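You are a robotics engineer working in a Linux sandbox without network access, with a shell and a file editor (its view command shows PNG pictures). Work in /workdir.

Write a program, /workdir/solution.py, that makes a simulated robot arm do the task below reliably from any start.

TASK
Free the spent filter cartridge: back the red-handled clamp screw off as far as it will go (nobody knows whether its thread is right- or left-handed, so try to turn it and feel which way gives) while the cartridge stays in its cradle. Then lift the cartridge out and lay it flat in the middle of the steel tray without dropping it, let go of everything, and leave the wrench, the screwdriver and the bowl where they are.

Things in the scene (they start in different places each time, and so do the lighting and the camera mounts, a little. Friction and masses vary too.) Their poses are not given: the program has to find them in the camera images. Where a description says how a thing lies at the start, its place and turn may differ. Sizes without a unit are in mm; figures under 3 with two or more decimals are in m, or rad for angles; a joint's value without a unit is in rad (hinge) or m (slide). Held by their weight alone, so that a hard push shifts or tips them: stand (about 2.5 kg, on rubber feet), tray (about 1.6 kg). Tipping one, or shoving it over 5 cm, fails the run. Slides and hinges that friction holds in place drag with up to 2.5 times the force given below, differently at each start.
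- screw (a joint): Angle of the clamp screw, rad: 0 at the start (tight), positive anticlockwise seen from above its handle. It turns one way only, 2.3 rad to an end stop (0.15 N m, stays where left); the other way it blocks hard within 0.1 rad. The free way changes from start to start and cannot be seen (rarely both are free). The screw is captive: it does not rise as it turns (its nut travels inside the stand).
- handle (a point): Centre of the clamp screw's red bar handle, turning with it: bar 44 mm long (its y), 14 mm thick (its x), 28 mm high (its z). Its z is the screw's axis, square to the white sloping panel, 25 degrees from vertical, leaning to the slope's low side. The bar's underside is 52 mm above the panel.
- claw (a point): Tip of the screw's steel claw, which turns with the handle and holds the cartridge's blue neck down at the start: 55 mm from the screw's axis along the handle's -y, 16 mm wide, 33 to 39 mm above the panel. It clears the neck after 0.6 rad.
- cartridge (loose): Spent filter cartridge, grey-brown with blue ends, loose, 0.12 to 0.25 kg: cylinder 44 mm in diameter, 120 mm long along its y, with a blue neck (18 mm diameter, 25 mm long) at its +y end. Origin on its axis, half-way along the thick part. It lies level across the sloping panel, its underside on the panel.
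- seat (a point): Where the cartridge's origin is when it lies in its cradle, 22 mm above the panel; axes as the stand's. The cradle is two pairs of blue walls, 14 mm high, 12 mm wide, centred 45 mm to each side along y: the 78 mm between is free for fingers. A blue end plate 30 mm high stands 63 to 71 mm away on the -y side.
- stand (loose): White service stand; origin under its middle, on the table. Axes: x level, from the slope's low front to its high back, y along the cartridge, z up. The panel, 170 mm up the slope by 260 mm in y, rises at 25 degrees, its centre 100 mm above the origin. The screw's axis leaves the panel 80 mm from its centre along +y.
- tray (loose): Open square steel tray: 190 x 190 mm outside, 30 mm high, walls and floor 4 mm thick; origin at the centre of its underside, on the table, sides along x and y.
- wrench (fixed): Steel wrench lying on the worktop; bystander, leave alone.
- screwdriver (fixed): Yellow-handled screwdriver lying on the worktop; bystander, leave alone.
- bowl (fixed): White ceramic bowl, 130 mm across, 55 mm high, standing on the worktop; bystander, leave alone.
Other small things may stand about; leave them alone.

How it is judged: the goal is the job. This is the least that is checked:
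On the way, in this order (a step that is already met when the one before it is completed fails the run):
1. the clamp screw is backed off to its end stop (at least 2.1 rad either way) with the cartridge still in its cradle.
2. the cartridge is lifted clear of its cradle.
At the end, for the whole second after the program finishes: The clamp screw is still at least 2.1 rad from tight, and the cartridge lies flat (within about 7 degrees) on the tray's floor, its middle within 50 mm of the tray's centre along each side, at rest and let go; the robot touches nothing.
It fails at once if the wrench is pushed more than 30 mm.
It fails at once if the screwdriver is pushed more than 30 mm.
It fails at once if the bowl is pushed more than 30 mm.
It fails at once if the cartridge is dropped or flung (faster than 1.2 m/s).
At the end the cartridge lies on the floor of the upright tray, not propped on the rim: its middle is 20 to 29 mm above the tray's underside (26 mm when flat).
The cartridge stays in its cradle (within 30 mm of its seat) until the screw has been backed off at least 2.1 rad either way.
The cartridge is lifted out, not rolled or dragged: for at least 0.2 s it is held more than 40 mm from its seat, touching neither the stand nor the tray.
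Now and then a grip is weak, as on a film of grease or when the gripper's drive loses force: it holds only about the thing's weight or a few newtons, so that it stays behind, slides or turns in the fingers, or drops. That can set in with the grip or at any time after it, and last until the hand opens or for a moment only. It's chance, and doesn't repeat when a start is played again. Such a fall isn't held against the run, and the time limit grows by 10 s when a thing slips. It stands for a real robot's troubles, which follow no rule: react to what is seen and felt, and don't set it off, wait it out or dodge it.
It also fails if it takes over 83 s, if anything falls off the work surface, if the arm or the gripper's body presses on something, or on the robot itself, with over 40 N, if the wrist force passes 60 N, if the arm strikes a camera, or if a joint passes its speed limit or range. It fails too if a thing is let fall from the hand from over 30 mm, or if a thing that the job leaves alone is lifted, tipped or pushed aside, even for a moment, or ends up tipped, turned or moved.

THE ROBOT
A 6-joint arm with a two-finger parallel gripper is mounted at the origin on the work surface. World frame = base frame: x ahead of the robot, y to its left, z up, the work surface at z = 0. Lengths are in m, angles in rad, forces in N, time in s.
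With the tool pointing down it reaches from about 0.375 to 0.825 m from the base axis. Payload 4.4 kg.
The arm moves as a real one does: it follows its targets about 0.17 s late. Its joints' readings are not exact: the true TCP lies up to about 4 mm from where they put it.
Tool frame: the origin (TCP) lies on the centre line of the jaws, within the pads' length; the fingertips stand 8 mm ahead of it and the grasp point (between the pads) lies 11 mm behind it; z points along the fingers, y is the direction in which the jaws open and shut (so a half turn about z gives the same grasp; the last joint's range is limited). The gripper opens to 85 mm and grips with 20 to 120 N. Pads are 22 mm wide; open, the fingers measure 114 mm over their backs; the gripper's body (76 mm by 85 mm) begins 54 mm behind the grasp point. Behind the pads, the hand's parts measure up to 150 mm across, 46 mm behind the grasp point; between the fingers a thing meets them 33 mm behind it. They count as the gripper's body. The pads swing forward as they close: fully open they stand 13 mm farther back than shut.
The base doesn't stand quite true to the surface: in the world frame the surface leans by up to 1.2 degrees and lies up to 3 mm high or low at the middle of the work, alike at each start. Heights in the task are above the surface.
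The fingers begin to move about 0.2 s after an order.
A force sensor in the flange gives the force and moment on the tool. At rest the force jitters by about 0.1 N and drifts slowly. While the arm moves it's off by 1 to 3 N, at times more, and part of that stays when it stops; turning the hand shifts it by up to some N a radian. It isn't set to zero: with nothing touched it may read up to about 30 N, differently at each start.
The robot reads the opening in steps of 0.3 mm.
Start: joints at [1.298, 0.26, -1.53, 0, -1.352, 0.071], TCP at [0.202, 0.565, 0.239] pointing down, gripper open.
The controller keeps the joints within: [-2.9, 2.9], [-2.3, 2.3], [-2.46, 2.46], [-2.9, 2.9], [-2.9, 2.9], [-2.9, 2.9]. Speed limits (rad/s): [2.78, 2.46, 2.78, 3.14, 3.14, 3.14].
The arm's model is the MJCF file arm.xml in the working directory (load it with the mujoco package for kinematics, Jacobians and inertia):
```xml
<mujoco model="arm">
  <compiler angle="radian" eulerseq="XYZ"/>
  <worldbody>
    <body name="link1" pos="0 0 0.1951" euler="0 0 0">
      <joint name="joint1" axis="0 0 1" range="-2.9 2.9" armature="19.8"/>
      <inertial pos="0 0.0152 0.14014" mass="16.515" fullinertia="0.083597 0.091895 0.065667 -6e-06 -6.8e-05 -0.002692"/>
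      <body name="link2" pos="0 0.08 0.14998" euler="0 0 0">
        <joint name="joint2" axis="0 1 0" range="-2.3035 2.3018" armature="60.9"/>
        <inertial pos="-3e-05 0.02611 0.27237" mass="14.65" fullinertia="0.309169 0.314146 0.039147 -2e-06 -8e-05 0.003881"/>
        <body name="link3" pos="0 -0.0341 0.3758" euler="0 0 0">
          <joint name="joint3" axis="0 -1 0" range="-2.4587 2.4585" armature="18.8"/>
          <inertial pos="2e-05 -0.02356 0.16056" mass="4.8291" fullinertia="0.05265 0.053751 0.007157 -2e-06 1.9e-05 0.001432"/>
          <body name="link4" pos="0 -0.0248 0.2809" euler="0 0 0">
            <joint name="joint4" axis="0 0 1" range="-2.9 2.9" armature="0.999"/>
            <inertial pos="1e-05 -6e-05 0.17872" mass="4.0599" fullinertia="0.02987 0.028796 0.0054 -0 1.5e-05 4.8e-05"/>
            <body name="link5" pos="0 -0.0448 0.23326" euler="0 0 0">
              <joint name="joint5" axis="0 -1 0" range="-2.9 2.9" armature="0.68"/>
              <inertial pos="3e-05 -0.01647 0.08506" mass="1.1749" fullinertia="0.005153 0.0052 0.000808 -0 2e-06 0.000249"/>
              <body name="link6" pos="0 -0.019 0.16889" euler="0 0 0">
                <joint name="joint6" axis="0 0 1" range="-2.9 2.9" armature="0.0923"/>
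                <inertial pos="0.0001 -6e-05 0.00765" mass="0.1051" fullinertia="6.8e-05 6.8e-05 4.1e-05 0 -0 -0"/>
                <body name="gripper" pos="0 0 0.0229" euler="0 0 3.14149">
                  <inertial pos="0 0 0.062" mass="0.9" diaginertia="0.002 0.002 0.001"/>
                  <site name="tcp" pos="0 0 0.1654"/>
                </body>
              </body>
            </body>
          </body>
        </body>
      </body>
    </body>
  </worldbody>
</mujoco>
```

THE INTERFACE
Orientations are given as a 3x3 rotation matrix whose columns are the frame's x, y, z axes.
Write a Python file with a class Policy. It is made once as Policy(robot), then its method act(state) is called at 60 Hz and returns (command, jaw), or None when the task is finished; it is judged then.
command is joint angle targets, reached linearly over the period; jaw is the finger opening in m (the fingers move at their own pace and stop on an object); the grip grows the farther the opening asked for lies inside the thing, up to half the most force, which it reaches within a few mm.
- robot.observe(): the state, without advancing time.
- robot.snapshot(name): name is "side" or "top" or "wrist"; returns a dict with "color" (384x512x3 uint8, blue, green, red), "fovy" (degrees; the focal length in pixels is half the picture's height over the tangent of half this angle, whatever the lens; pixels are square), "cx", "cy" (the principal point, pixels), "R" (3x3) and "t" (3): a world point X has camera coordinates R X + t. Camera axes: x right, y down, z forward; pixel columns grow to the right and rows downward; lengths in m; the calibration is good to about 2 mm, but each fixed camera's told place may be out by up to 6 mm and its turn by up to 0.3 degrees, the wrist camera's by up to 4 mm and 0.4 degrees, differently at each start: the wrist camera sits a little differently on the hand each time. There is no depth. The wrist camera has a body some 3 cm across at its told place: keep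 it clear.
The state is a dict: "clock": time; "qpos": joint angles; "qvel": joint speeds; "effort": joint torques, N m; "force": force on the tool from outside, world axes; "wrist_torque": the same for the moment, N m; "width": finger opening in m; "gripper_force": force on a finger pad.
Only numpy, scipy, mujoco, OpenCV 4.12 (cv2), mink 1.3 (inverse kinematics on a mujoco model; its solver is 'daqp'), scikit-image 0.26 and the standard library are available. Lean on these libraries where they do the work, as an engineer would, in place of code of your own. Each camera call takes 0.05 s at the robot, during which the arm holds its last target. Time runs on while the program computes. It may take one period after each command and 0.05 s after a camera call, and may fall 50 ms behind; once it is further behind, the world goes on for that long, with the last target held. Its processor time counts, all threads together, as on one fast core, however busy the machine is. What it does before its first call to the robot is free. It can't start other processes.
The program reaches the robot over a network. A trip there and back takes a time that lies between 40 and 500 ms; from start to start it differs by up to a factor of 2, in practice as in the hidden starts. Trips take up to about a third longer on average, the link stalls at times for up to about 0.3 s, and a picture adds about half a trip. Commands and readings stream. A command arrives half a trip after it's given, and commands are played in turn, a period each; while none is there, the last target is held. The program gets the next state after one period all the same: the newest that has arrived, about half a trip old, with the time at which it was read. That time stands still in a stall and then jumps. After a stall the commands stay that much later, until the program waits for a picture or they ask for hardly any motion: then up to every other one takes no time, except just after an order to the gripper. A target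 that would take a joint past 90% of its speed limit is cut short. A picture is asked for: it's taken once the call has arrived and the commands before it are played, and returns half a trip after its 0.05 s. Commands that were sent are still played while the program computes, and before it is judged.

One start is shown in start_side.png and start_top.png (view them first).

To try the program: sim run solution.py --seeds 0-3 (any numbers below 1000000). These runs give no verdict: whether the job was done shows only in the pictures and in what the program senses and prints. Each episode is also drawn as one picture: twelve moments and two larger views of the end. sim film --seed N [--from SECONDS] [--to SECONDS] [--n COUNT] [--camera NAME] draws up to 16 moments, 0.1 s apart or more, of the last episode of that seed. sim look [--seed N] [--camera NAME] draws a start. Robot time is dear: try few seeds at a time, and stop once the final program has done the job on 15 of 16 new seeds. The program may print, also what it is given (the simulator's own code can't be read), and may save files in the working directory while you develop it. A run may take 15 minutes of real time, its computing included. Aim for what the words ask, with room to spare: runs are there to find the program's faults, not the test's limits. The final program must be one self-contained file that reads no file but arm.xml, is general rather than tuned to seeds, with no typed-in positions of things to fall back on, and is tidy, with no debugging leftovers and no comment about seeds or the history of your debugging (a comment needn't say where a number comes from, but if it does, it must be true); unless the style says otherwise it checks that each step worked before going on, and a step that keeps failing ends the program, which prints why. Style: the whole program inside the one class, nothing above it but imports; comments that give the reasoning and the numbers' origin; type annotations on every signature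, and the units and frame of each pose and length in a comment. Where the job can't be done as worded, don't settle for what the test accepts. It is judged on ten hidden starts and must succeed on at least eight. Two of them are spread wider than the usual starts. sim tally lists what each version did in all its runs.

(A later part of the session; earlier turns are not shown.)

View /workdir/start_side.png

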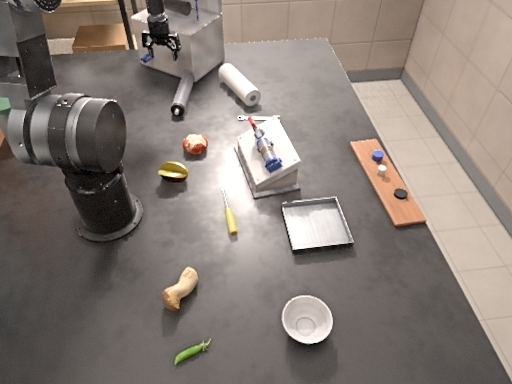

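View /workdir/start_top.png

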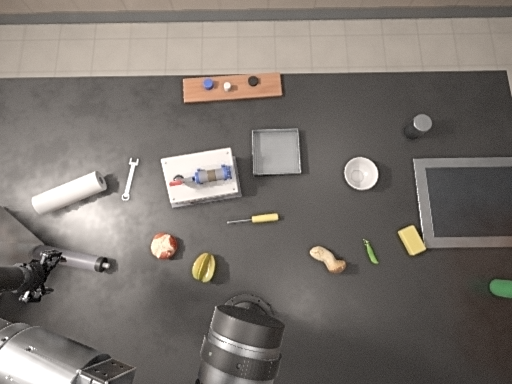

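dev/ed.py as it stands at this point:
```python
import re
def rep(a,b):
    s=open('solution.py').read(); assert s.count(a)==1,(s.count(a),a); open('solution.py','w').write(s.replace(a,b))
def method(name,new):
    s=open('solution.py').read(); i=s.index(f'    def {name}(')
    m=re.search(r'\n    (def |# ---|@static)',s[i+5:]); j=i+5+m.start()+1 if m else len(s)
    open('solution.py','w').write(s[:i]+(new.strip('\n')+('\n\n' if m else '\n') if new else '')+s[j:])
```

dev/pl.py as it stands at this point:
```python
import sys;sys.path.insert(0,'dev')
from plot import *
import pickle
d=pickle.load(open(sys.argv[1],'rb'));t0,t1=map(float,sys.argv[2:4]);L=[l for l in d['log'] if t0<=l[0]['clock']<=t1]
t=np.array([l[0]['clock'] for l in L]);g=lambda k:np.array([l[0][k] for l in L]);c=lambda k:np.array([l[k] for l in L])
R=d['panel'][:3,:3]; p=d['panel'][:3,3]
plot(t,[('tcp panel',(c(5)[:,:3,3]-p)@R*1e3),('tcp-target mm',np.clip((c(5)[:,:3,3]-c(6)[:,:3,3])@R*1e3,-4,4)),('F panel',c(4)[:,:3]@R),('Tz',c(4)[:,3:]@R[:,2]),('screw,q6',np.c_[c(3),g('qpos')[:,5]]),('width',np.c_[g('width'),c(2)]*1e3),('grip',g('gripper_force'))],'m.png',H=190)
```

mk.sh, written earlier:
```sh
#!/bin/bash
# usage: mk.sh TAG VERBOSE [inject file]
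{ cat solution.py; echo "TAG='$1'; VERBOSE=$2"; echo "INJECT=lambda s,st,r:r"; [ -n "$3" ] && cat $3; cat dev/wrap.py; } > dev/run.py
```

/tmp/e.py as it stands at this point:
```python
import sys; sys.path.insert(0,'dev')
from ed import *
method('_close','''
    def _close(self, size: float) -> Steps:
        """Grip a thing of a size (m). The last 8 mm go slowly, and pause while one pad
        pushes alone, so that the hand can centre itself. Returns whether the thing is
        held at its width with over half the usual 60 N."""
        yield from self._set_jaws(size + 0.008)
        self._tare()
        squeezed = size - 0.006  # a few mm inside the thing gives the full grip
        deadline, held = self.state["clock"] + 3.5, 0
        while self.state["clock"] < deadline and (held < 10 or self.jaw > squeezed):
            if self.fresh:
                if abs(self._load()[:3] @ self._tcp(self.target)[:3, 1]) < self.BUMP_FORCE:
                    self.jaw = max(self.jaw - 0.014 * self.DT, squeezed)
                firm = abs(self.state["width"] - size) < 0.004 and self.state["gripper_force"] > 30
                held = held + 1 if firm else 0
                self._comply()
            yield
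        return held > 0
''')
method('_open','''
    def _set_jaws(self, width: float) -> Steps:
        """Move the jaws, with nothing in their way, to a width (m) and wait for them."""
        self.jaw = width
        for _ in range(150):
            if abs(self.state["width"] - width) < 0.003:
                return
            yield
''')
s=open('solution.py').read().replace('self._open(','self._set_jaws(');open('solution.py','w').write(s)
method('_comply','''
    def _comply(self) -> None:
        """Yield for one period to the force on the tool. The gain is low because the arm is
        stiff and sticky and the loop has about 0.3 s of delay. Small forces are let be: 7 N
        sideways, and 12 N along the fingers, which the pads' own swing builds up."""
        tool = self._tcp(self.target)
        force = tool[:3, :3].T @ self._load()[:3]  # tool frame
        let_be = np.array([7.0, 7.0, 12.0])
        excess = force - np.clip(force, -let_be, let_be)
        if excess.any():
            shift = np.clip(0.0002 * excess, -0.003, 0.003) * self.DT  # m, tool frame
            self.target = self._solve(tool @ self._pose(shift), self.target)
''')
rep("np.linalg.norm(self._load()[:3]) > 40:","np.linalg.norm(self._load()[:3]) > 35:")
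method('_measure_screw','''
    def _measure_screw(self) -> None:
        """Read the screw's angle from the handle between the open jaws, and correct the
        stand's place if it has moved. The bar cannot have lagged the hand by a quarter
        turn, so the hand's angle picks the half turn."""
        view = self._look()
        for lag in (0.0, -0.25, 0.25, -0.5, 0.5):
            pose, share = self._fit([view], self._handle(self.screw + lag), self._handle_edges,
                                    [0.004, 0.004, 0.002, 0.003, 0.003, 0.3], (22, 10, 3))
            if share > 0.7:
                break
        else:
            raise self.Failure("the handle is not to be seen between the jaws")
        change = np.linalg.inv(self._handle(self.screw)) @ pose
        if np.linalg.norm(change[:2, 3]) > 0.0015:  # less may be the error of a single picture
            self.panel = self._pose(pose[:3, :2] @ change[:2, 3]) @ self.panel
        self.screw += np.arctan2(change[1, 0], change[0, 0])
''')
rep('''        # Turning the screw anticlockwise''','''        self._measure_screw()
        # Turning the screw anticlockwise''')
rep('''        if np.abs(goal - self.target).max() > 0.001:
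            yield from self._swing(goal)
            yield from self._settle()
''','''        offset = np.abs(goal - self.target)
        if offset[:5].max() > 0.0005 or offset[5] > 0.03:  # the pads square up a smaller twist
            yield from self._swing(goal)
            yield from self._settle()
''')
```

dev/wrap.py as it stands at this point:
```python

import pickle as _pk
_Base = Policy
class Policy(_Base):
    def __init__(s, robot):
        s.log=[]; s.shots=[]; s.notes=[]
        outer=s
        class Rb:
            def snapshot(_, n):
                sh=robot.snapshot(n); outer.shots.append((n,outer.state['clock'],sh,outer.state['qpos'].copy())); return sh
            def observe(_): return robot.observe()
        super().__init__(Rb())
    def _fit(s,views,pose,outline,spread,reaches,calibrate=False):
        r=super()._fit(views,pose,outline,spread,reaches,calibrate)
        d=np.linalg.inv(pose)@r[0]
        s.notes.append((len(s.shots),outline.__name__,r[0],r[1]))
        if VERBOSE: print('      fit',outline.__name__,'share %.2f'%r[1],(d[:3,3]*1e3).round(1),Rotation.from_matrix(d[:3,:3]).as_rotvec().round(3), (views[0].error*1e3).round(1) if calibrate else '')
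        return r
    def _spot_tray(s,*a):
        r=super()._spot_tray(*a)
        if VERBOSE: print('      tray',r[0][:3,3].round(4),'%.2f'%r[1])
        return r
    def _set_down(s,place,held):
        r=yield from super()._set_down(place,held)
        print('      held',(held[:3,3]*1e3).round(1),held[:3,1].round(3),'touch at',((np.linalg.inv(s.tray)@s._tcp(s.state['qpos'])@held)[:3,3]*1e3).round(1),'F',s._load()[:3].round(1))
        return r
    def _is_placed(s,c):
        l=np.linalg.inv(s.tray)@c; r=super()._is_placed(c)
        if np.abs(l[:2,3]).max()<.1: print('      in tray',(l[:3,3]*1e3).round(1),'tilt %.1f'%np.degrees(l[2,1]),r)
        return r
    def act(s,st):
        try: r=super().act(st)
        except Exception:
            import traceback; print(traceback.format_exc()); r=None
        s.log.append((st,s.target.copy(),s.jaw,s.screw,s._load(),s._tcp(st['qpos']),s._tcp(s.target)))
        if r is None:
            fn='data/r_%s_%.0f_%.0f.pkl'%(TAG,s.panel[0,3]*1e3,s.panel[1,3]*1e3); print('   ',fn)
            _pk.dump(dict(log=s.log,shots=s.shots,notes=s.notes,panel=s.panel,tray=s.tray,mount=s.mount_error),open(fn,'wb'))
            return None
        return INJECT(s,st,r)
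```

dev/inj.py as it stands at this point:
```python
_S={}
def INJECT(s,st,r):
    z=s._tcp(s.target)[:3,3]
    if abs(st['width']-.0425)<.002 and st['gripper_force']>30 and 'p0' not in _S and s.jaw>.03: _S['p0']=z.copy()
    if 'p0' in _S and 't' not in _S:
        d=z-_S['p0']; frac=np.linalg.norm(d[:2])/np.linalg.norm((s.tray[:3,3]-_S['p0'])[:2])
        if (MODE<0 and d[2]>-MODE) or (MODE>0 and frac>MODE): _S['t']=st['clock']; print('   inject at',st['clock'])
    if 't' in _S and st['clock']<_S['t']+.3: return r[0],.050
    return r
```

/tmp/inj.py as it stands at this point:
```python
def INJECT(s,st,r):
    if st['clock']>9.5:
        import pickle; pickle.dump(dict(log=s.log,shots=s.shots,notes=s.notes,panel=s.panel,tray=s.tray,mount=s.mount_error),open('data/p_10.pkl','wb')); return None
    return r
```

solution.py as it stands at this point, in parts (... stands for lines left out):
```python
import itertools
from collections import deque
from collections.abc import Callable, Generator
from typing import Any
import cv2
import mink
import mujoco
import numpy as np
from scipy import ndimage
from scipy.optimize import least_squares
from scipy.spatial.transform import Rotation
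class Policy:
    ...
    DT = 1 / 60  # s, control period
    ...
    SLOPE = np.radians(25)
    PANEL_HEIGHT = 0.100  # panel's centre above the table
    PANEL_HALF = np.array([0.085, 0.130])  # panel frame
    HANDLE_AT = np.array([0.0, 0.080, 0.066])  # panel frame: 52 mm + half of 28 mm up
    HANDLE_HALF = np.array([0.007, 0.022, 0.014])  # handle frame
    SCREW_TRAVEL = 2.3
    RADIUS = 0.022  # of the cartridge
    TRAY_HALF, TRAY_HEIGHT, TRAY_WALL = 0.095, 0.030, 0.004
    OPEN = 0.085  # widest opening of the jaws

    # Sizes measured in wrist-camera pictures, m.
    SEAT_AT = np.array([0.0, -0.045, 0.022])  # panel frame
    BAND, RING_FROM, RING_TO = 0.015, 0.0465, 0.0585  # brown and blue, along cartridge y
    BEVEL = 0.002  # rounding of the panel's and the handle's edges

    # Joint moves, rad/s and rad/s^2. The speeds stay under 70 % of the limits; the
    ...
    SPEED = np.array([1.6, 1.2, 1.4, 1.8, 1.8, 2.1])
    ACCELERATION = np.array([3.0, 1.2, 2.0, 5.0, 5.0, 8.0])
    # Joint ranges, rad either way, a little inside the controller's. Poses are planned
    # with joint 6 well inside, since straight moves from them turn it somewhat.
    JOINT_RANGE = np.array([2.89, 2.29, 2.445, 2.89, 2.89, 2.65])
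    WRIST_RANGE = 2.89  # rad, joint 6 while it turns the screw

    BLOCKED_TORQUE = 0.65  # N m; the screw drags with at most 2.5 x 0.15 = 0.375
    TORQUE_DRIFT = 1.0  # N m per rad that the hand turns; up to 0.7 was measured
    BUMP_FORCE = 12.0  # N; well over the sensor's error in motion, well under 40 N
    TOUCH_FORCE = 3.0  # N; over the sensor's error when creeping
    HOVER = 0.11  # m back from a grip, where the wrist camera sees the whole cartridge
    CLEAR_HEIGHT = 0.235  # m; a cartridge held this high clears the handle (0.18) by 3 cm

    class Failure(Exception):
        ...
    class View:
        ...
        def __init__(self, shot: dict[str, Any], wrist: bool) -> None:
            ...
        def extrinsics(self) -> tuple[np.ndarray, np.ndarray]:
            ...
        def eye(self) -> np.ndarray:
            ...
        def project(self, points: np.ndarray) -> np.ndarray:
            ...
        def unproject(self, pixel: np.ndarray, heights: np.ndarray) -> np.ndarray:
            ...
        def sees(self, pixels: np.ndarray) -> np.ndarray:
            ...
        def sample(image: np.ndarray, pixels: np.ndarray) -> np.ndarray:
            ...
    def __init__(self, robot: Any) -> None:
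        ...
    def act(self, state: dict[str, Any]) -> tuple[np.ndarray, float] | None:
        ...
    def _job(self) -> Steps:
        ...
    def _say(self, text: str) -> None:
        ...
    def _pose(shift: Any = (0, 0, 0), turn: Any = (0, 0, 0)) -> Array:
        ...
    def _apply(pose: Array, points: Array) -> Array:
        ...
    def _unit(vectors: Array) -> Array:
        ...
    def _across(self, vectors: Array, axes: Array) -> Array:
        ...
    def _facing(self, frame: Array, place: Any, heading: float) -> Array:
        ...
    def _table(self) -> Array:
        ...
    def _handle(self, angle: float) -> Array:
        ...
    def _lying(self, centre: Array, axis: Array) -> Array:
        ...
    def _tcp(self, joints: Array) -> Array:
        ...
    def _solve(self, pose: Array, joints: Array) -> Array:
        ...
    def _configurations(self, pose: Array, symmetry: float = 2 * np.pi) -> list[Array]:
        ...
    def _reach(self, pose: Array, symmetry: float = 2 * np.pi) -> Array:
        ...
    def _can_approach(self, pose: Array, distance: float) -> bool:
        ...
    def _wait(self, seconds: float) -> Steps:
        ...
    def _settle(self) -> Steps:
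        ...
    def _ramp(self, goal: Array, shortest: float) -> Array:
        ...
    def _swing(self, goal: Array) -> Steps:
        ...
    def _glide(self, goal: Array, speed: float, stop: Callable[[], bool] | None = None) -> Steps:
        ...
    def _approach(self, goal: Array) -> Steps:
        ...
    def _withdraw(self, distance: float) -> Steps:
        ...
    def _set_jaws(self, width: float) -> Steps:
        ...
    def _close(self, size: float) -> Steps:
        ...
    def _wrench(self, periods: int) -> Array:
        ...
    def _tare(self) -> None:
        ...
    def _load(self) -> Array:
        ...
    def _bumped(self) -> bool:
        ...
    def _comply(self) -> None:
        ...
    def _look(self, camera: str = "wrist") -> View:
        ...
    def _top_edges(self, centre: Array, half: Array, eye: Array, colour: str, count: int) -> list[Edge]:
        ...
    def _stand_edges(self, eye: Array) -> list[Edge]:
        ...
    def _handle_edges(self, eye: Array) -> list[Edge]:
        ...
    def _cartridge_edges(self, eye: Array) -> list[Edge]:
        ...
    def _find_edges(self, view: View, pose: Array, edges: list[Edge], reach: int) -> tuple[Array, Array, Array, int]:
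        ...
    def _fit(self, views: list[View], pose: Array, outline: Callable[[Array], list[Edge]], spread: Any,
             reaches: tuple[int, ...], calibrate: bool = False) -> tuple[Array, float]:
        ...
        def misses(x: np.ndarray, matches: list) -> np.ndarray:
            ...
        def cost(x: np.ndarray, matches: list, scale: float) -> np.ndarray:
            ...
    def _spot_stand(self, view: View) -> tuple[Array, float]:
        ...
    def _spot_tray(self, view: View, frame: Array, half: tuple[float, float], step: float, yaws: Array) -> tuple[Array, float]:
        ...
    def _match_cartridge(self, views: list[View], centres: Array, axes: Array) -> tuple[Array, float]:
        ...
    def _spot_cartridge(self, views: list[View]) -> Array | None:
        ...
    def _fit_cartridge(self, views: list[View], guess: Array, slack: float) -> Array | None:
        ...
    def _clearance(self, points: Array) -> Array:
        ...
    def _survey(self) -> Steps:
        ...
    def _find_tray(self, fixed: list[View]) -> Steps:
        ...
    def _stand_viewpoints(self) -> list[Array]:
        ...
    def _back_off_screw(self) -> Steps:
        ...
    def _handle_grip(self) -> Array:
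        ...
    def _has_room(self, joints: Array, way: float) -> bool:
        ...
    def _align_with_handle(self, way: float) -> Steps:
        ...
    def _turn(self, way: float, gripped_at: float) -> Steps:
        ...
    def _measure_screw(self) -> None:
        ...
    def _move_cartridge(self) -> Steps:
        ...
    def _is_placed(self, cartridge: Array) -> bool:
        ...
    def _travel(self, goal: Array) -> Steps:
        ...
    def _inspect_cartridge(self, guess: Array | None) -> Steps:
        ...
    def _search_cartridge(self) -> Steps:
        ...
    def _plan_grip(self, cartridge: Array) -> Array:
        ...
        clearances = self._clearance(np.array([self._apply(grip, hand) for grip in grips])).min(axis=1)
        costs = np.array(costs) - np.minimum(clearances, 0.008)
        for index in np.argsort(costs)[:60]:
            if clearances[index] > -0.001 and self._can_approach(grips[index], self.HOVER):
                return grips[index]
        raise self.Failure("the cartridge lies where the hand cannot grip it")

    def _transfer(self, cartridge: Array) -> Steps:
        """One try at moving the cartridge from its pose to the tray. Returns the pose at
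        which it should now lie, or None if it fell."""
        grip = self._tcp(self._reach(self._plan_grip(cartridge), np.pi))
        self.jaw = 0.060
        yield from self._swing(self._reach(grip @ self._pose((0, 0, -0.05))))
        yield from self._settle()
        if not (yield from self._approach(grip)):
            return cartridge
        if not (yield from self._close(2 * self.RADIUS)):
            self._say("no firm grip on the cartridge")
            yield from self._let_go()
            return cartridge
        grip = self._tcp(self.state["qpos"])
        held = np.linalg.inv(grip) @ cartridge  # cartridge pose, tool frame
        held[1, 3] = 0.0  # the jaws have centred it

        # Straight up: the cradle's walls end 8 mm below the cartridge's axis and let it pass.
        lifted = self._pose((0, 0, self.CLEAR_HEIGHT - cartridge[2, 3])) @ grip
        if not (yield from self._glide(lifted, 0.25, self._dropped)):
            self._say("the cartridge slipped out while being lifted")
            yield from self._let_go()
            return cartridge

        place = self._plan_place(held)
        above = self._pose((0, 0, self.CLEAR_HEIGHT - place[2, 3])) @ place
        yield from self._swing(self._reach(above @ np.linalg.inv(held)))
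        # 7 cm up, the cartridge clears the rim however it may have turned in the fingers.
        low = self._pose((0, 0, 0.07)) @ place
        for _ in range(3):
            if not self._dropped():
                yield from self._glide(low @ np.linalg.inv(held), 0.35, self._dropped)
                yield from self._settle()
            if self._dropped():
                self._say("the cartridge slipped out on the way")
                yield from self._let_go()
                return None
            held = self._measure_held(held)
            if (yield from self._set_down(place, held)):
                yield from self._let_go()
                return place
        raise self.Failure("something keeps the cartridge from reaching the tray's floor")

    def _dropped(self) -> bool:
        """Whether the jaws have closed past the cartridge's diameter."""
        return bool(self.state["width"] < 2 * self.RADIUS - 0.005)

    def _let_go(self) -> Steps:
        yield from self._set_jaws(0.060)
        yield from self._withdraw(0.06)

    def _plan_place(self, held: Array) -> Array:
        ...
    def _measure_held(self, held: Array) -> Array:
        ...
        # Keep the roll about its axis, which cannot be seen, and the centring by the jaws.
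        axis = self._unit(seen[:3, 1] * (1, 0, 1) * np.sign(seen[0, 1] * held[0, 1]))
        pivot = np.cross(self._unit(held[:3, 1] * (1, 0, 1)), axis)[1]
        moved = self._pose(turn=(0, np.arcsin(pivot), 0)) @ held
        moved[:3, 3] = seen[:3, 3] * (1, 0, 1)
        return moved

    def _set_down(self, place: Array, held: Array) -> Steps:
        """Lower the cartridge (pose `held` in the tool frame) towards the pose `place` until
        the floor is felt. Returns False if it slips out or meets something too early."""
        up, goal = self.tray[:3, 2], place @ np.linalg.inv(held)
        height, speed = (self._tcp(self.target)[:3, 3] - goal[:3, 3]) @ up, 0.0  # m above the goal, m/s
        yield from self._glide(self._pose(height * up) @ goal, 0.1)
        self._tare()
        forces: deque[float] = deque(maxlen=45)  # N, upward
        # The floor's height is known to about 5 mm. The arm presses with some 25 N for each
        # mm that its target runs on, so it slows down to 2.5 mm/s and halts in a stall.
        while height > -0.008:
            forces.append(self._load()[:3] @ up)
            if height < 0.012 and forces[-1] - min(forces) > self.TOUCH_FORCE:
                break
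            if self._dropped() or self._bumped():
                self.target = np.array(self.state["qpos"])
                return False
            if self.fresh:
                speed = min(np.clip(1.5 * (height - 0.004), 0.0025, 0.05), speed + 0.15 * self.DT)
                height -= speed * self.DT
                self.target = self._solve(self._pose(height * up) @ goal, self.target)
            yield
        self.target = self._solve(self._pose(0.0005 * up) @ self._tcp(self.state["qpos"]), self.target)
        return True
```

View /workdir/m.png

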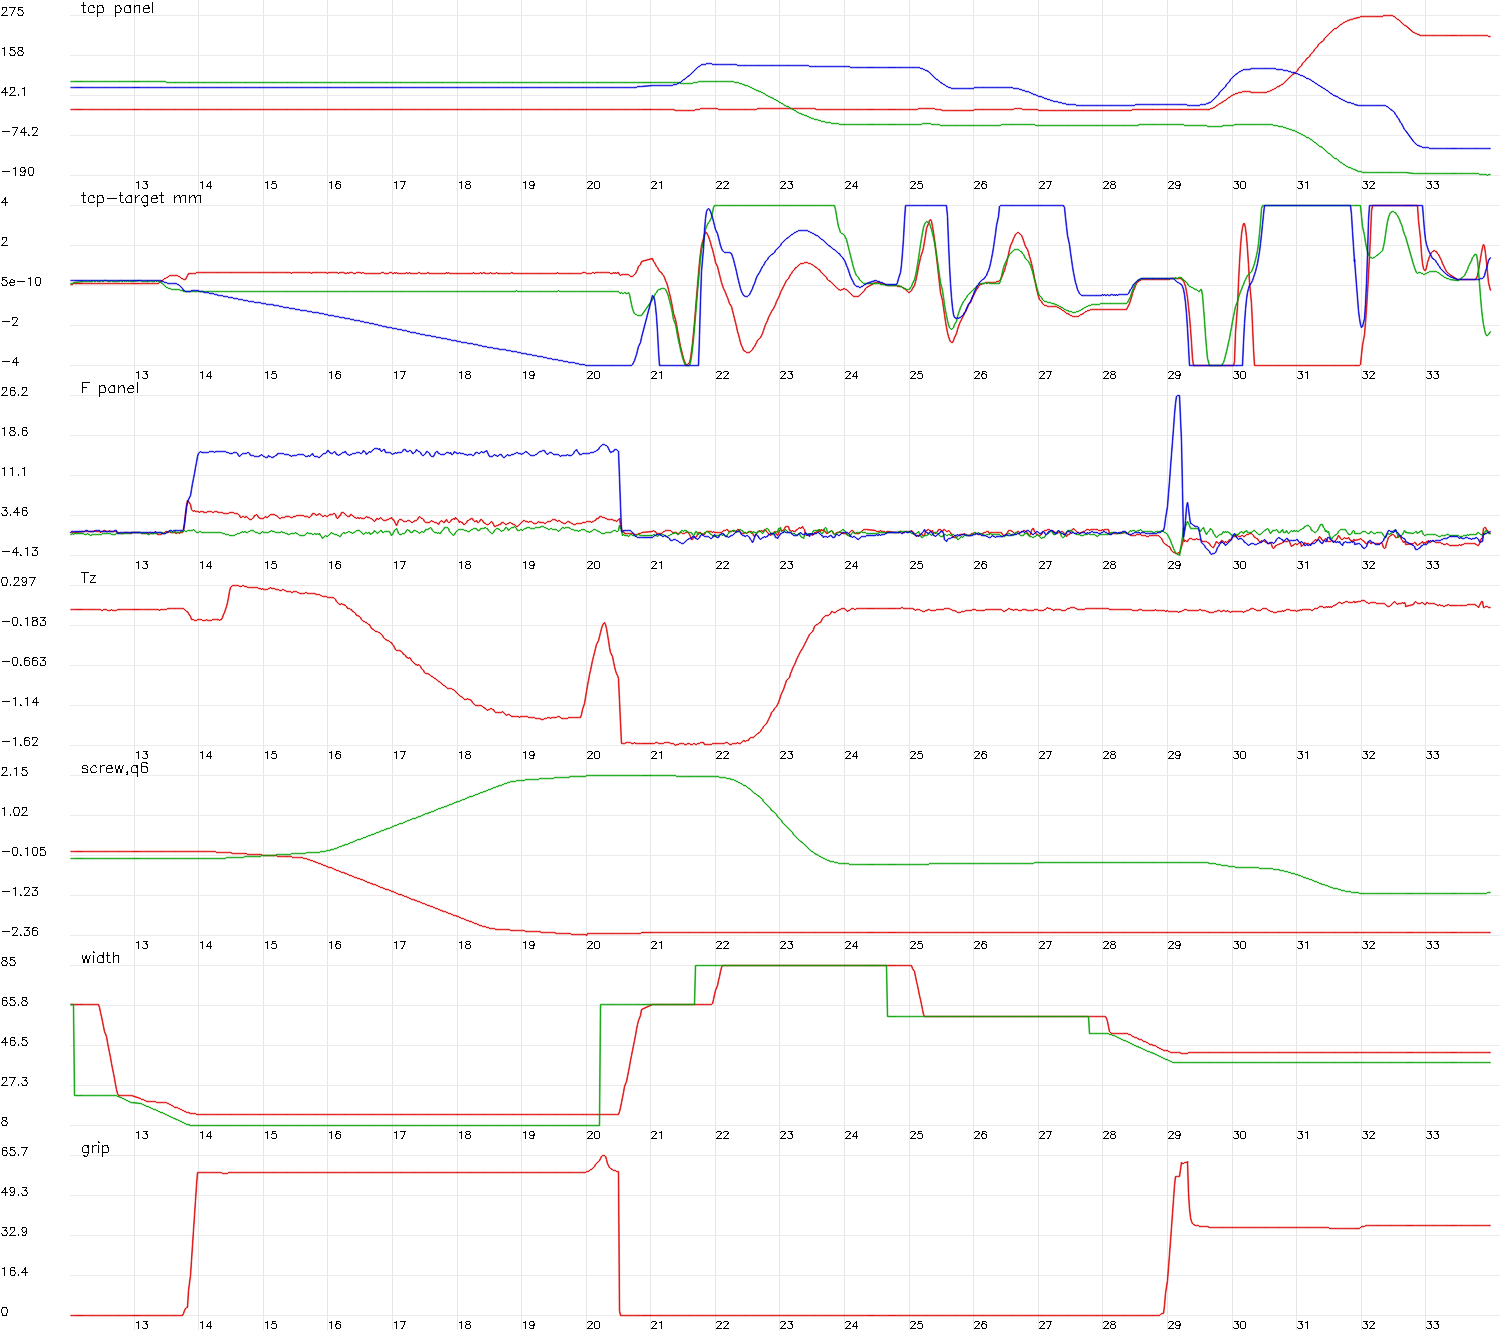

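```bash
cd /workdir; cat > /tmp/e.py <<'E'
import sys; sys.path.insert(0,'dev')
from ed import *
rep("sideways, and 12 N along","sideways, and 18 N along"); rep("[7.0, 7.0, 12.0]","[7.0, 7.0, 18.0]")
rep("up to 0.7 was measured","up to 0.9 was measured")
rep('''Returns whether the thing is
        held at its width with over half the usual 60 N."""''','''Returns whether it is firmly held."""''')
rep('''                firm = abs(self.state["width"] - size) < 0.004 and self.state["gripper_force"] > 30
                held = held + 1 if firm else 0
''','''                held = held + 1 if self._holds(size) else 0
''')
rep('''    def _comply(''','''    def _holds(self, size: float) -> bool:
        """Whether the jaws are on a thing of this size (m) with most of their usual 60 N."""
        return bool(abs(self.state["width"] - size) < 0.004 and self.state["gripper_force"] > 45)

    def _comply(''')
method('_transfer','''
    def _transfer(self, cartridge: Array) -> Steps:
        """One try at moving the cartridge from its pose to the tray. Returns the pose at
        which to look for it next, or None if it fell on the way."""
        grip = self._tcp(self._reach(self._plan_grip(cartridge), np.pi))
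        self.jaw = self.NARROW
        yield from self._swing(self._reach(grip @ self._pose((0, 0, -0.05))))
        yield from self._settle()
        if not (yield from self._approach(grip)):
            return cartridge
        firm = yield from self._close(2 * self.RADIUS)
        grip = self._tcp(self.state["qpos"])
        held = np.linalg.inv(grip) @ cartridge  # cartridge pose, tool frame
        held[1, 3] = 0.0  # the jaws have centred it
        if firm:
            # Take its weight first, edging away from the cradle's end plate.
            yield from self._glide(self._pose((0, 0, 0.005) + 0.002 * cartridge[:3, 1]) @ grip, 0.02)
            yield from self._wait(0.25)  # the arm's lag
        if not self._holds(2 * self.RADIUS):
            self._say("the grip on the cartridge is weak: gripping again")
            yield from self._let_go()
            return cartridge

        # Straight up: the cradle's walls end 8 mm below the cartridge's axis and let it pass.
        lifted = self._pose((0, 0, self.CLEAR_HEIGHT - cartridge[2, 3])) @ self._tcp(self.target)
        yield from self._glide(lifted, 0.25, self._dropped)
        whereabouts = cartridge
        if not self._dropped():
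            place = self._plan_place(held)
            above = self._pose((0, 0, self.CLEAR_HEIGHT - place[2, 3])) @ place
            yield from self._swing(self._reach(above @ np.linalg.inv(held)))
            whereabouts = None if self._dropped() else place
            yield from self._set_down(place, held)
        if self._dropped():
            self._say("the cartridge slipped out of the fingers")
        yield from self._let_go()
        return whereabouts
''')
method('_set_down','''
    def _set_down(self, place: Array, held: Array) -> Steps:
        """Bring the cartridge (pose `held` in the tool frame) down onto the tray's floor at
        the pose `place`, unless it slips out first. It is looked at 7 cm up, where it
        clears the rim however it has turned, at 2 cm, and whenever it may have shifted."""
        high, low = 0.07, 0.02
        gap, speed = high, 0.35
        for _ in range(6):
            yield from self._glide(self._pose(gap * self.tray[:3, 2]) @ place @ np.linalg.inv(held), speed, self._dropped)
            yield from self._settle()
            if self._dropped():
                return
            held = self._measure_held(held)
            outcome = "shifted" if gap == high else (yield from self._feel_for_floor(place @ np.linalg.inv(held)))
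            if outcome == "down" or self._dropped():
                return
            gap, speed = (high if outcome == "bumped" else low), 0.08
        raise self.Failure("the cartridge cannot be brought down to the tray's floor")

    def _feel_for_floor(self, goal: Array) -> Steps:
        """Lower the tool to about the goal pose, until the tray's floor is felt. Returns
        "down", "bumped" (into something too early) or "shifted" (the grip changed)."""
        up = self.tray[:3, 2]
        start = self._tcp(self.target)
        height, speed = (start[:3, 3] - goal[:3, 3]) @ up, 0.0  # m above the goal, m/s
        if np.abs(self._pose(height * up) @ goal - start)[:3, :3].max() > 0.03:  # level it first
            yield from self._glide(self._pose(height * up) @ goal, 0.05)
            start = self._tcp(self.target)
        start = self._pose(-height * up) @ start
        self._tare()
        squeeze, outcome = self.state["gripper_force"], "down"
        forces: deque[float] = deque(maxlen=45)  # N, upward
        # The floor's height is known to about 5 mm. The arm presses with some 25 N for each
        # mm that its target runs on, so it slows down to 2.5 mm/s and halts in a stall.
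        while height > -0.008:
            forces.append(self._load()[:3] @ up)
            if height < 0.012 and forces[-1] - min(forces) > self.TOUCH_FORCE:
                break
            if self._bumped() or abs(self.state["gripper_force"] - squeeze) > 12:
                outcome = "bumped" if self._bumped() else "shifted"
                break
            if self.fresh:
                speed = min(np.clip(1.0 * (height - 0.003), 0.0025, 0.02), speed + 0.1 * self.DT)
                height -= speed * self.DT
                self.target = self._solve(self._pose(height * up) @ start, self.target)
            yield
        self.target = self._solve(self._pose(0.0005 * up) @ self._tcp(self.state["qpos"]), self.target)
        return outcome
''')
rep("self._set_jaws(0.060)","self._set_jaws(self.NARROW)")
rep('''    OPEN = 0.085  # widest opening of the jaws
''','''    OPEN = 0.085  # widest opening of the jaws
''')
rep('''    HOVER =''','''    NARROW = 0.060  # m; jaws 8 mm clear of the cartridge on each side
    HOVER =''')
rep("return bool(self.state[\"width\"] < 2 * self.RADIUS - 0.005)","return bool(self.state[\"width\"] < 2 * self.RADIUS - 0.0045)")
E
python /tmp/e.py
python - <<'E'
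s=open('/workdir/dev/wrap.py').read()
a=s.index('    def _set_down'); b=s.index('    def _is_placed')
s=s[:a]+'''    def _measure_held(s,held):
        r=super()._measure_held(held)
        print('      held',(r[:3,3]*1e3).round(1),r[:3,1].round(3),'UNSEEN' if r is held else '')
        return r
    def _feel_for_floor(s,goal):
        r=yield from super()._feel_for_floor(goal)
        print('      floor',r,((s._tcp(s.state['qpos'])-goal)[:3,3]*1e3).round(1),'F',s._load()[:3].round(1))
        return r
'''+s[b:]
open('/workdir/dev/wrap.py','w').write(s)
E
sed -i 's/return r\[0\],.050/return r[0],.052/' dev/inj.py
for a in "12 0.25" "13 0.5" "14 0.7" "15 -0.11"; do set -- $a; (cat dev/inj.py; echo "MODE=$2") > /tmp/inj.py; dev/mk.sh e 0 /tmp/inj.py; sim run dev/run.py --seeds $1 ; done
```

```text
seed 12: ran (53.54 s, 0.56 s of it while the program computed)
  peaks (forces smoothed over 0.04 s; joint_speed as a share of its limit): {'wrist_N': 34.21, 'joint_speed': 0.66}
  printed:
      7.8 s  stand at [ 0.528 -0.11   0.001], tray at [0.508 0.208 0.006]
     19.4 s  screw at +2.30 rad, blocked
       inject at 28.9833
     30.1 s  the cartridge slipped out of the fingers
     31.4 s  found the cartridge at [0.655 0.176 0.036]
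          held [-0.5  0.  -4.2] [-1.    -0.    -0.002] 
          held [-0.2  0.  -4.1] [-1.    -0.     0.008] 
          floor down [0.  0.9 0.4] F [-0.8  0.9  3.6]
          in tray [ 5.5  4.4 26. ] tilt -0.5 True
     52.0 s  done: the screw is at its end stop and the cartridge lies in the tray
        data/r_e_527_-112.pkl
seed 12 drawn, picture: /workdir/pics/film_22_12.png
1 run
seed 13: ran (37.28 s, 0.6 s of it while the program computed)
  peaks (forces smoothed over 0.04 s; joint_speed as a share of its limit): {'wrist_N': 29.98, 'joint_speed': 0.66}
  printed:
      8.3 s  stand at [ 0.594 -0.092  0.001], tray at [0.614 0.291 0.007]
     20.0 s  screw at +2.30 rad, blocked
       inject at 30.6417
     31.8 s  the cartridge slipped out of the fingers
     33.1 s  found the cartridge at [0.617 0.262 0.039]
          in tray [-29.2 -11.2  26. ] tilt -0.4 True
     35.7 s  done: the screw is at its end stop and the cartridge lies in the tray
        data/r_e_594_-93.pkl
seed 13 drawn, picture: /workdir/pics/film_23_13.png
1 run
seed 14: ran (42.27 s, 0.56 s of it while the program computed)
  peaks (forces smoothed over 0.04 s; joint_speed as a share of its limit): {'wrist_N': 23.34, 'joint_speed': 0.66}
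  printed:
      8.3 s  stand at [ 0.673 -0.063  0.001], tray at [0.556 0.231 0.005]
     15.2 s  screw at +0.07 rad, blocked
     27.4 s  screw at -2.28 rad, blocked
       inject at 37.1583
     38.3 s  the cartridge slipped out of the fingers
          in tray [-9.3  3.8 26. ] tilt -1.0 True
     40.7 s  done: the screw is at its end stop and the cartridge lies in the tray
        data/r_e_673_-65.pkl
seed 14 drawn, picture: /workdir/pics/film_24_14.png
1 run
seed 15: ran (66.98 s, 0.62 s of it while the program computed)
  peaks (forces smoothed over 0.04 s; joint_speed as a share of its limit): {'wrist_N': 37.97, 'joint_speed': 0.65}
  printed:
      8.9 s  stand at [0.526 0.116 0.003], tray at [ 0.526 -0.243 -0.001]
     20.8 s  screw at -2.29 rad, blocked
       inject at 30.4917
     32.5 s  the cartridge slipped out of the fingers
     33.8 s  found the cartridge at [0.251 0.206 0.023]
     43.5 s  the grip on the cartridge is weak: gripping again
          held [-30.3   0.   -5.5] [1.    0.    0.003] 
          held [-30.4   0.   -5.7] [1.    0.    0.009] 
          floor down [ 0.2 -0.6 -0.7] F [0.1 1.1 4.6]
          in tray [-4.2  3.3 25.9] tilt -0.9 True
     65.3 s  done: the screw is at its end stop and the cartridge lies in the tray
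        data/r_e_526_115.pkl
seed 15 drawn, picture: /workdir/pics/film_25_15.png
1 run
```

```bash
cd /workdir; python dev/pl.py data/r_e_526_115.pkl 26 66; cat > dev/pk.py <<'E'
import sys,glob,pickle,numpy as np
from scipy.signal import find_peaks
for f in sorted(glob.glob(sys.argv[1])):
    d=pickle.load(open(f,'rb'));L=[l for l in d['log'] if l[0]['clock']>11.5]
    F=np.array([l[5][:3,:3].T@l[4][:3] for l in L]); n=np.linalg.norm(F,axis=1)
    print(f,[(round(L[i][0]['clock'],1),F[i].round().astype(int).tolist(),round(L[i][0]['width']*1e3)) for i in find_peaks(n,height=19,distance=90)[0]])
E
python dev/pk.py 'data/r_[de]*'
```

View /workdir/pics/film_25_15.png

View /workdir/m.png

```text
data/r_d_500_152.pkl [(28.8, [-4, -5, -27], 43)]
data/r_d_562_58.pkl [(29.2, [-4, -4, -26], 43)]
data/r_d_630_-294.pkl [(12.7, [-2, 6, -26], 13), (26.8, [1, -5, -25], 42)]
data/r_e_526_115.pkl [(16.0, [1, -6, -25], 13), (17.6, [-7, -5, -25], 13), (19.4, [-9, 3, -25], 13), (29.0, [-4, -4, -28], 42), (41.0, [-6, -5, -39], 42), (51.2, [-6, -5, -37], 42)]
data/r_e_527_-112.pkl [(13.3, [-3, 9, -18], 13), (14.9, [-6, 12, -18], 13), (27.3, [-9, -6, -33], 42), (39.3, [-5, -6, -30], 42)]
data/r_e_594_-93.pkl [(28.6, [-7, -4, -29], 42)]
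data/r_e_673_-65.pkl [(35.4, [7, 2, -24], 42)]
```

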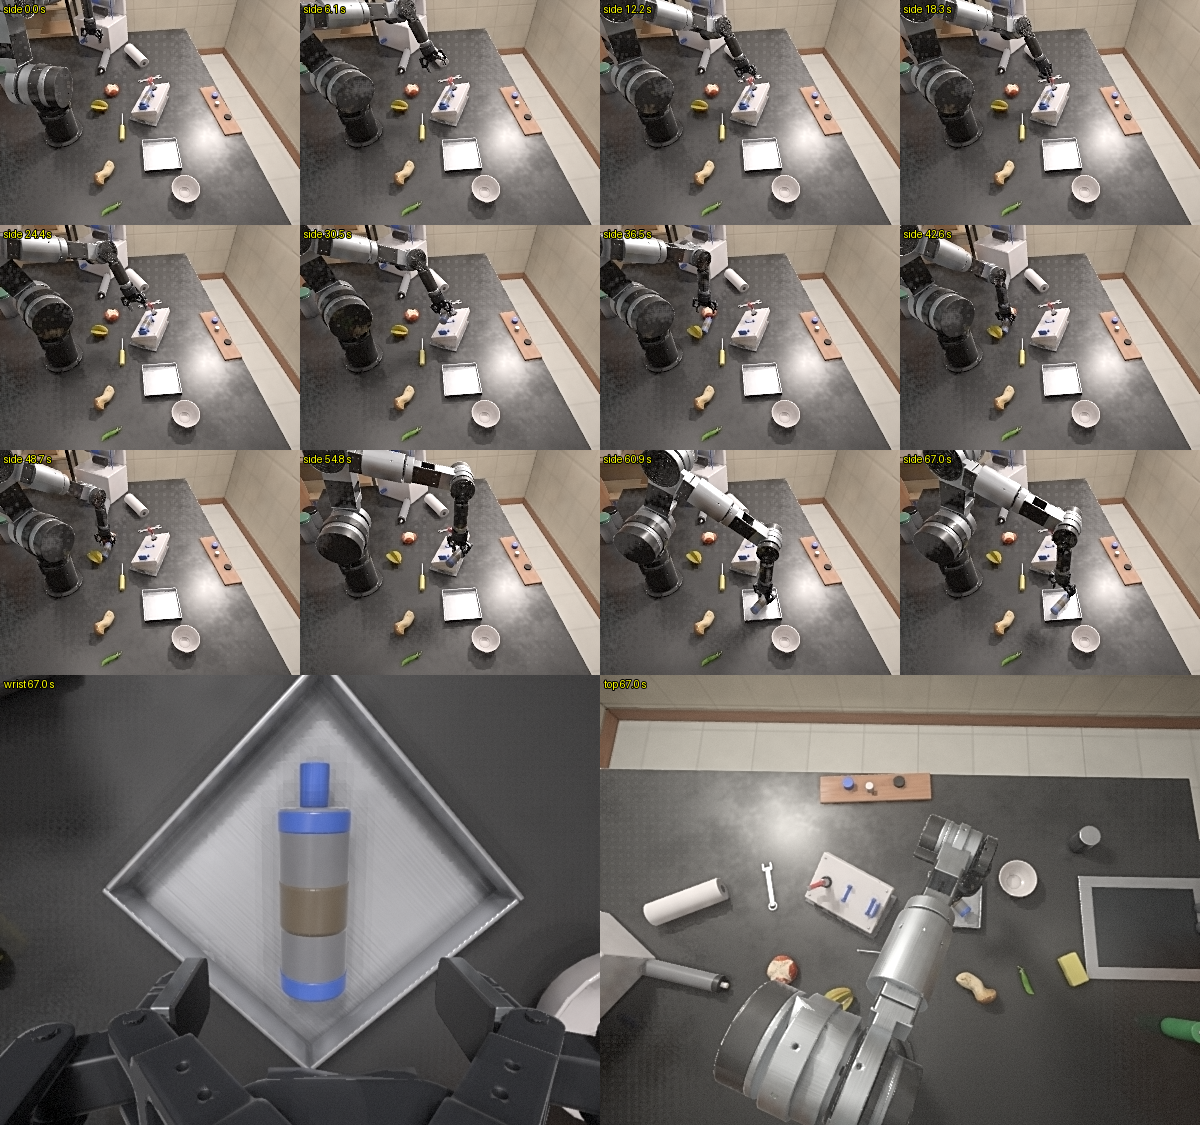

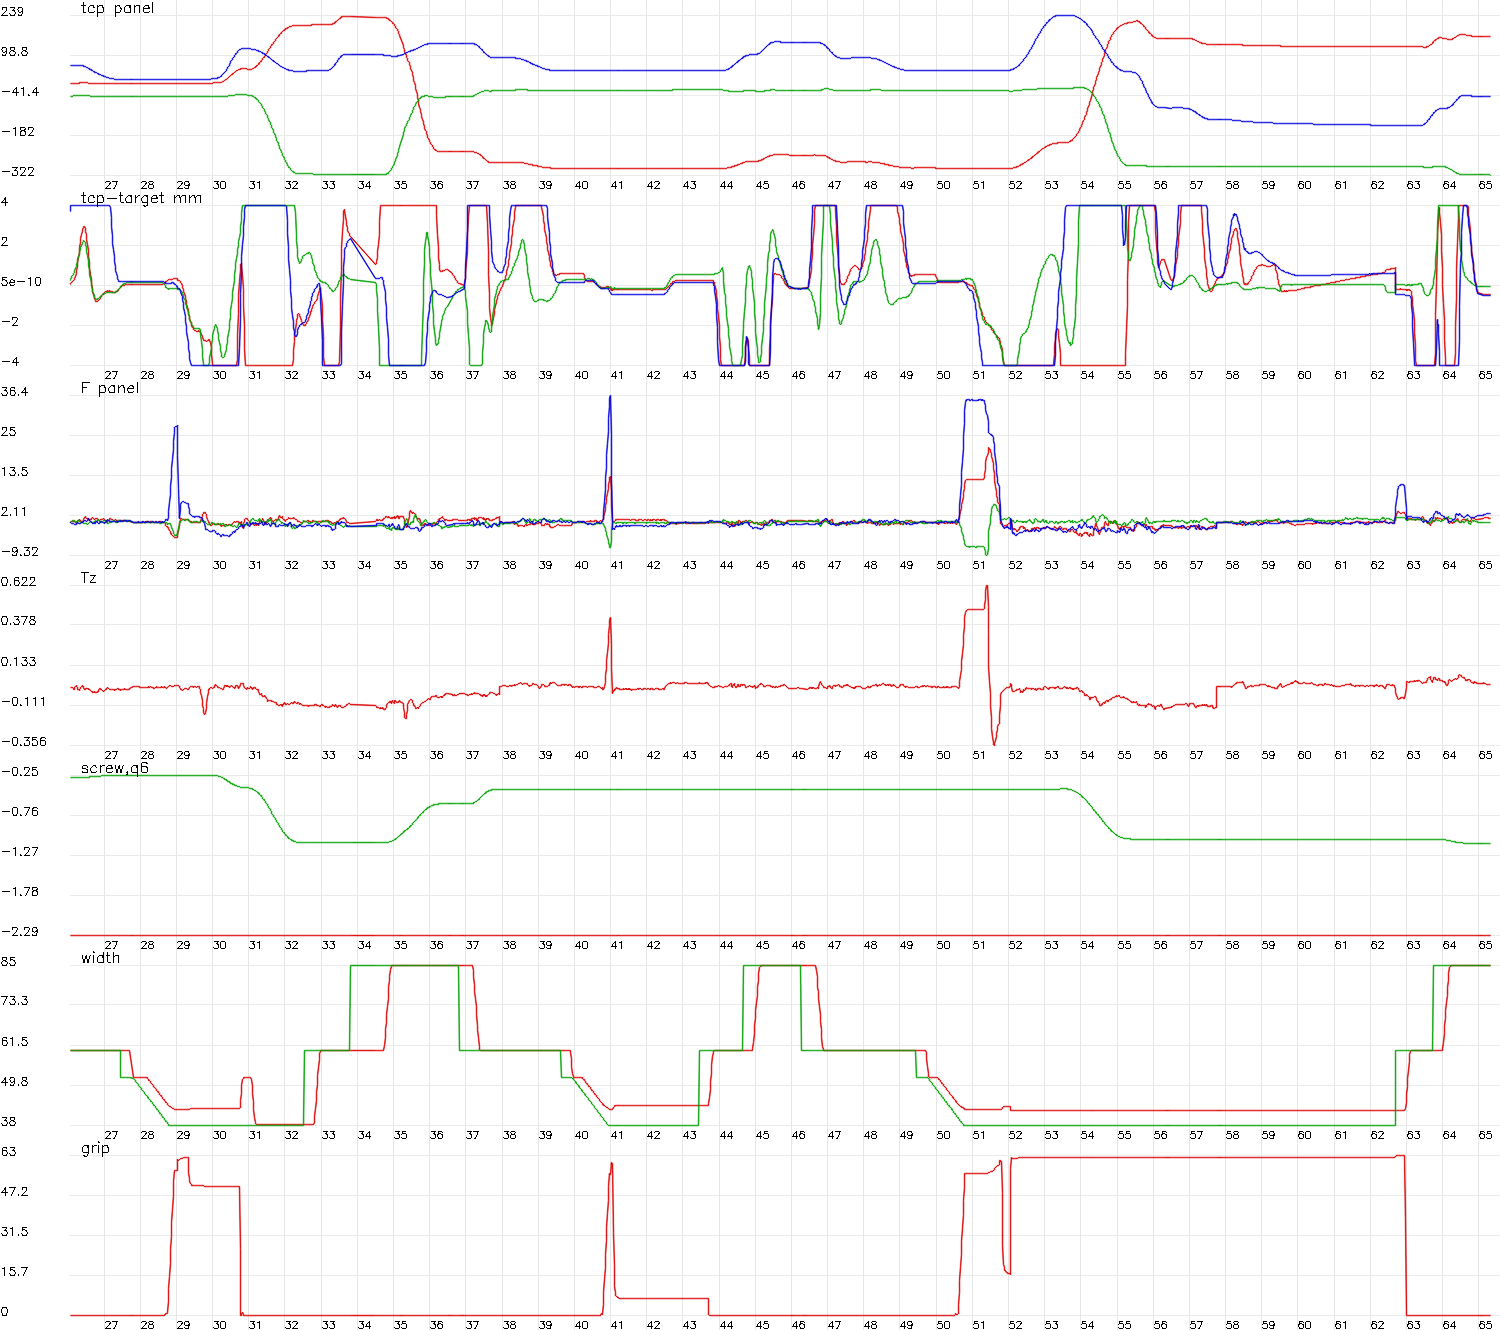

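```bash
cd /workdir; python - <<'E'
import pickle,numpy as np
for f in ['r_e_594_-93','r_e_527_-112','r_d_500_152']:
    L=pickle.load(open(f'data/{f}.pkl','rb'))['log']
    i=next(i for i,l in enumerate(L) if .04<l[0]['width']<.047 and l[0]['gripper_force']>1 and l[2]>.03)
    print([(round(l[0]['width']*1e3,1),round(l[0]['gripper_force']),round(L[j-16][2]*1e3,1)) for j,l in list(enumerate(L))[i-8:i+16:2]])
E
rm pics/look_*; for s in $(seq 100 139); do sim look --seed $s --camera top; done | tail -1
cat > dev/off3.py <<'E'
import sys,glob,pickle,time; sys.path.insert(0,'.')
from solution import *
sh=dict(pickle.load(open('data/p_10.pkl','rb'))['shots'][0][2]); ims=[]
sh=dict(pickle.load(open('data/r_a_596_61.pkl','rb'))['shots'][0][2])
P=Policy(None)
for f in sorted(glob.glob('pics/look_*')):
    sh['color']=im=cv2.imread(f); v=P.View(sh,False)
    p,s=P._spot_stand(v); t,s2=P._spot_tray(v,P._pose((.55,0,0)),(.3,.6),.004,np.arange(0,np.pi/2,.05))
    C=np.array([[1,1,0],[1,-1,0],[-1,-1,0],[-1,1,0]])
    im=im.copy()
    cv2.polylines(im,[v.project(P._apply(p,C*[.085,.13,0])).round().astype(np.int32)],True,(0,255,0)); cv2.polylines(im,[v.project(P._apply(t,C*.095+[0,0,.03])).round().astype(np.int32)],True,(0,0,255))
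    im=im[80:250,100:420].copy(); cv2.putText(im,'%.2f %.2f r%.2f'%(s,s2,np.hypot(*p[:2,3])),(2,14),0,.5,(0,255,255)); ims.append(im)
cv2.imwrite('m.png',np.vstack([np.hstack(ims[i:i+5]) for i in range(0,40,5)]))
E
python dev/off3.py
```

View /workdir/m.png

```text
[(45.7, 0, 45.2), (45.1, 0, 44.8), (44.8, 0, 44.3), (44.3, 0, 43.8), (44.0, 4, 43.4), (43.7, 14, 42.9), (43.4, 24, 42.4), (43.1, 35, 42.0), (42.8, 46, 41.5), (42.5, 57, 41.0), (42.5, 57, 40.6), (42.5, 57, 40.1)]
[(45.7, 1, 45.7), (45.1, 1, 45.2), (44.8, 1, 44.8), (44.5, 1, 44.3), (44.0, 4, 43.8), (43.7, 14, 43.4), (43.4, 24, 42.9), (43.1, 34, 42.4), (42.8, 45, 42.0), (42.5, 56, 41.5), (42.5, 56, 41.0), (42.5, 56, 40.6)]
[(45.7, 0, 45.7), (45.4, 0, 45.2), (44.8, 1, 44.8), (44.5, 1, 44.3), (44.0, 4, 43.8), (43.7, 14, 43.4), (43.4, 25, 42.9), (43.1, 36, 42.4), (42.8, 47, 42.0), (42.8, 55, 41.5), (42.8, 57, 41.0), (42.8, 57, 40.6)]
picture: /workdir/pics/look_59.png
```

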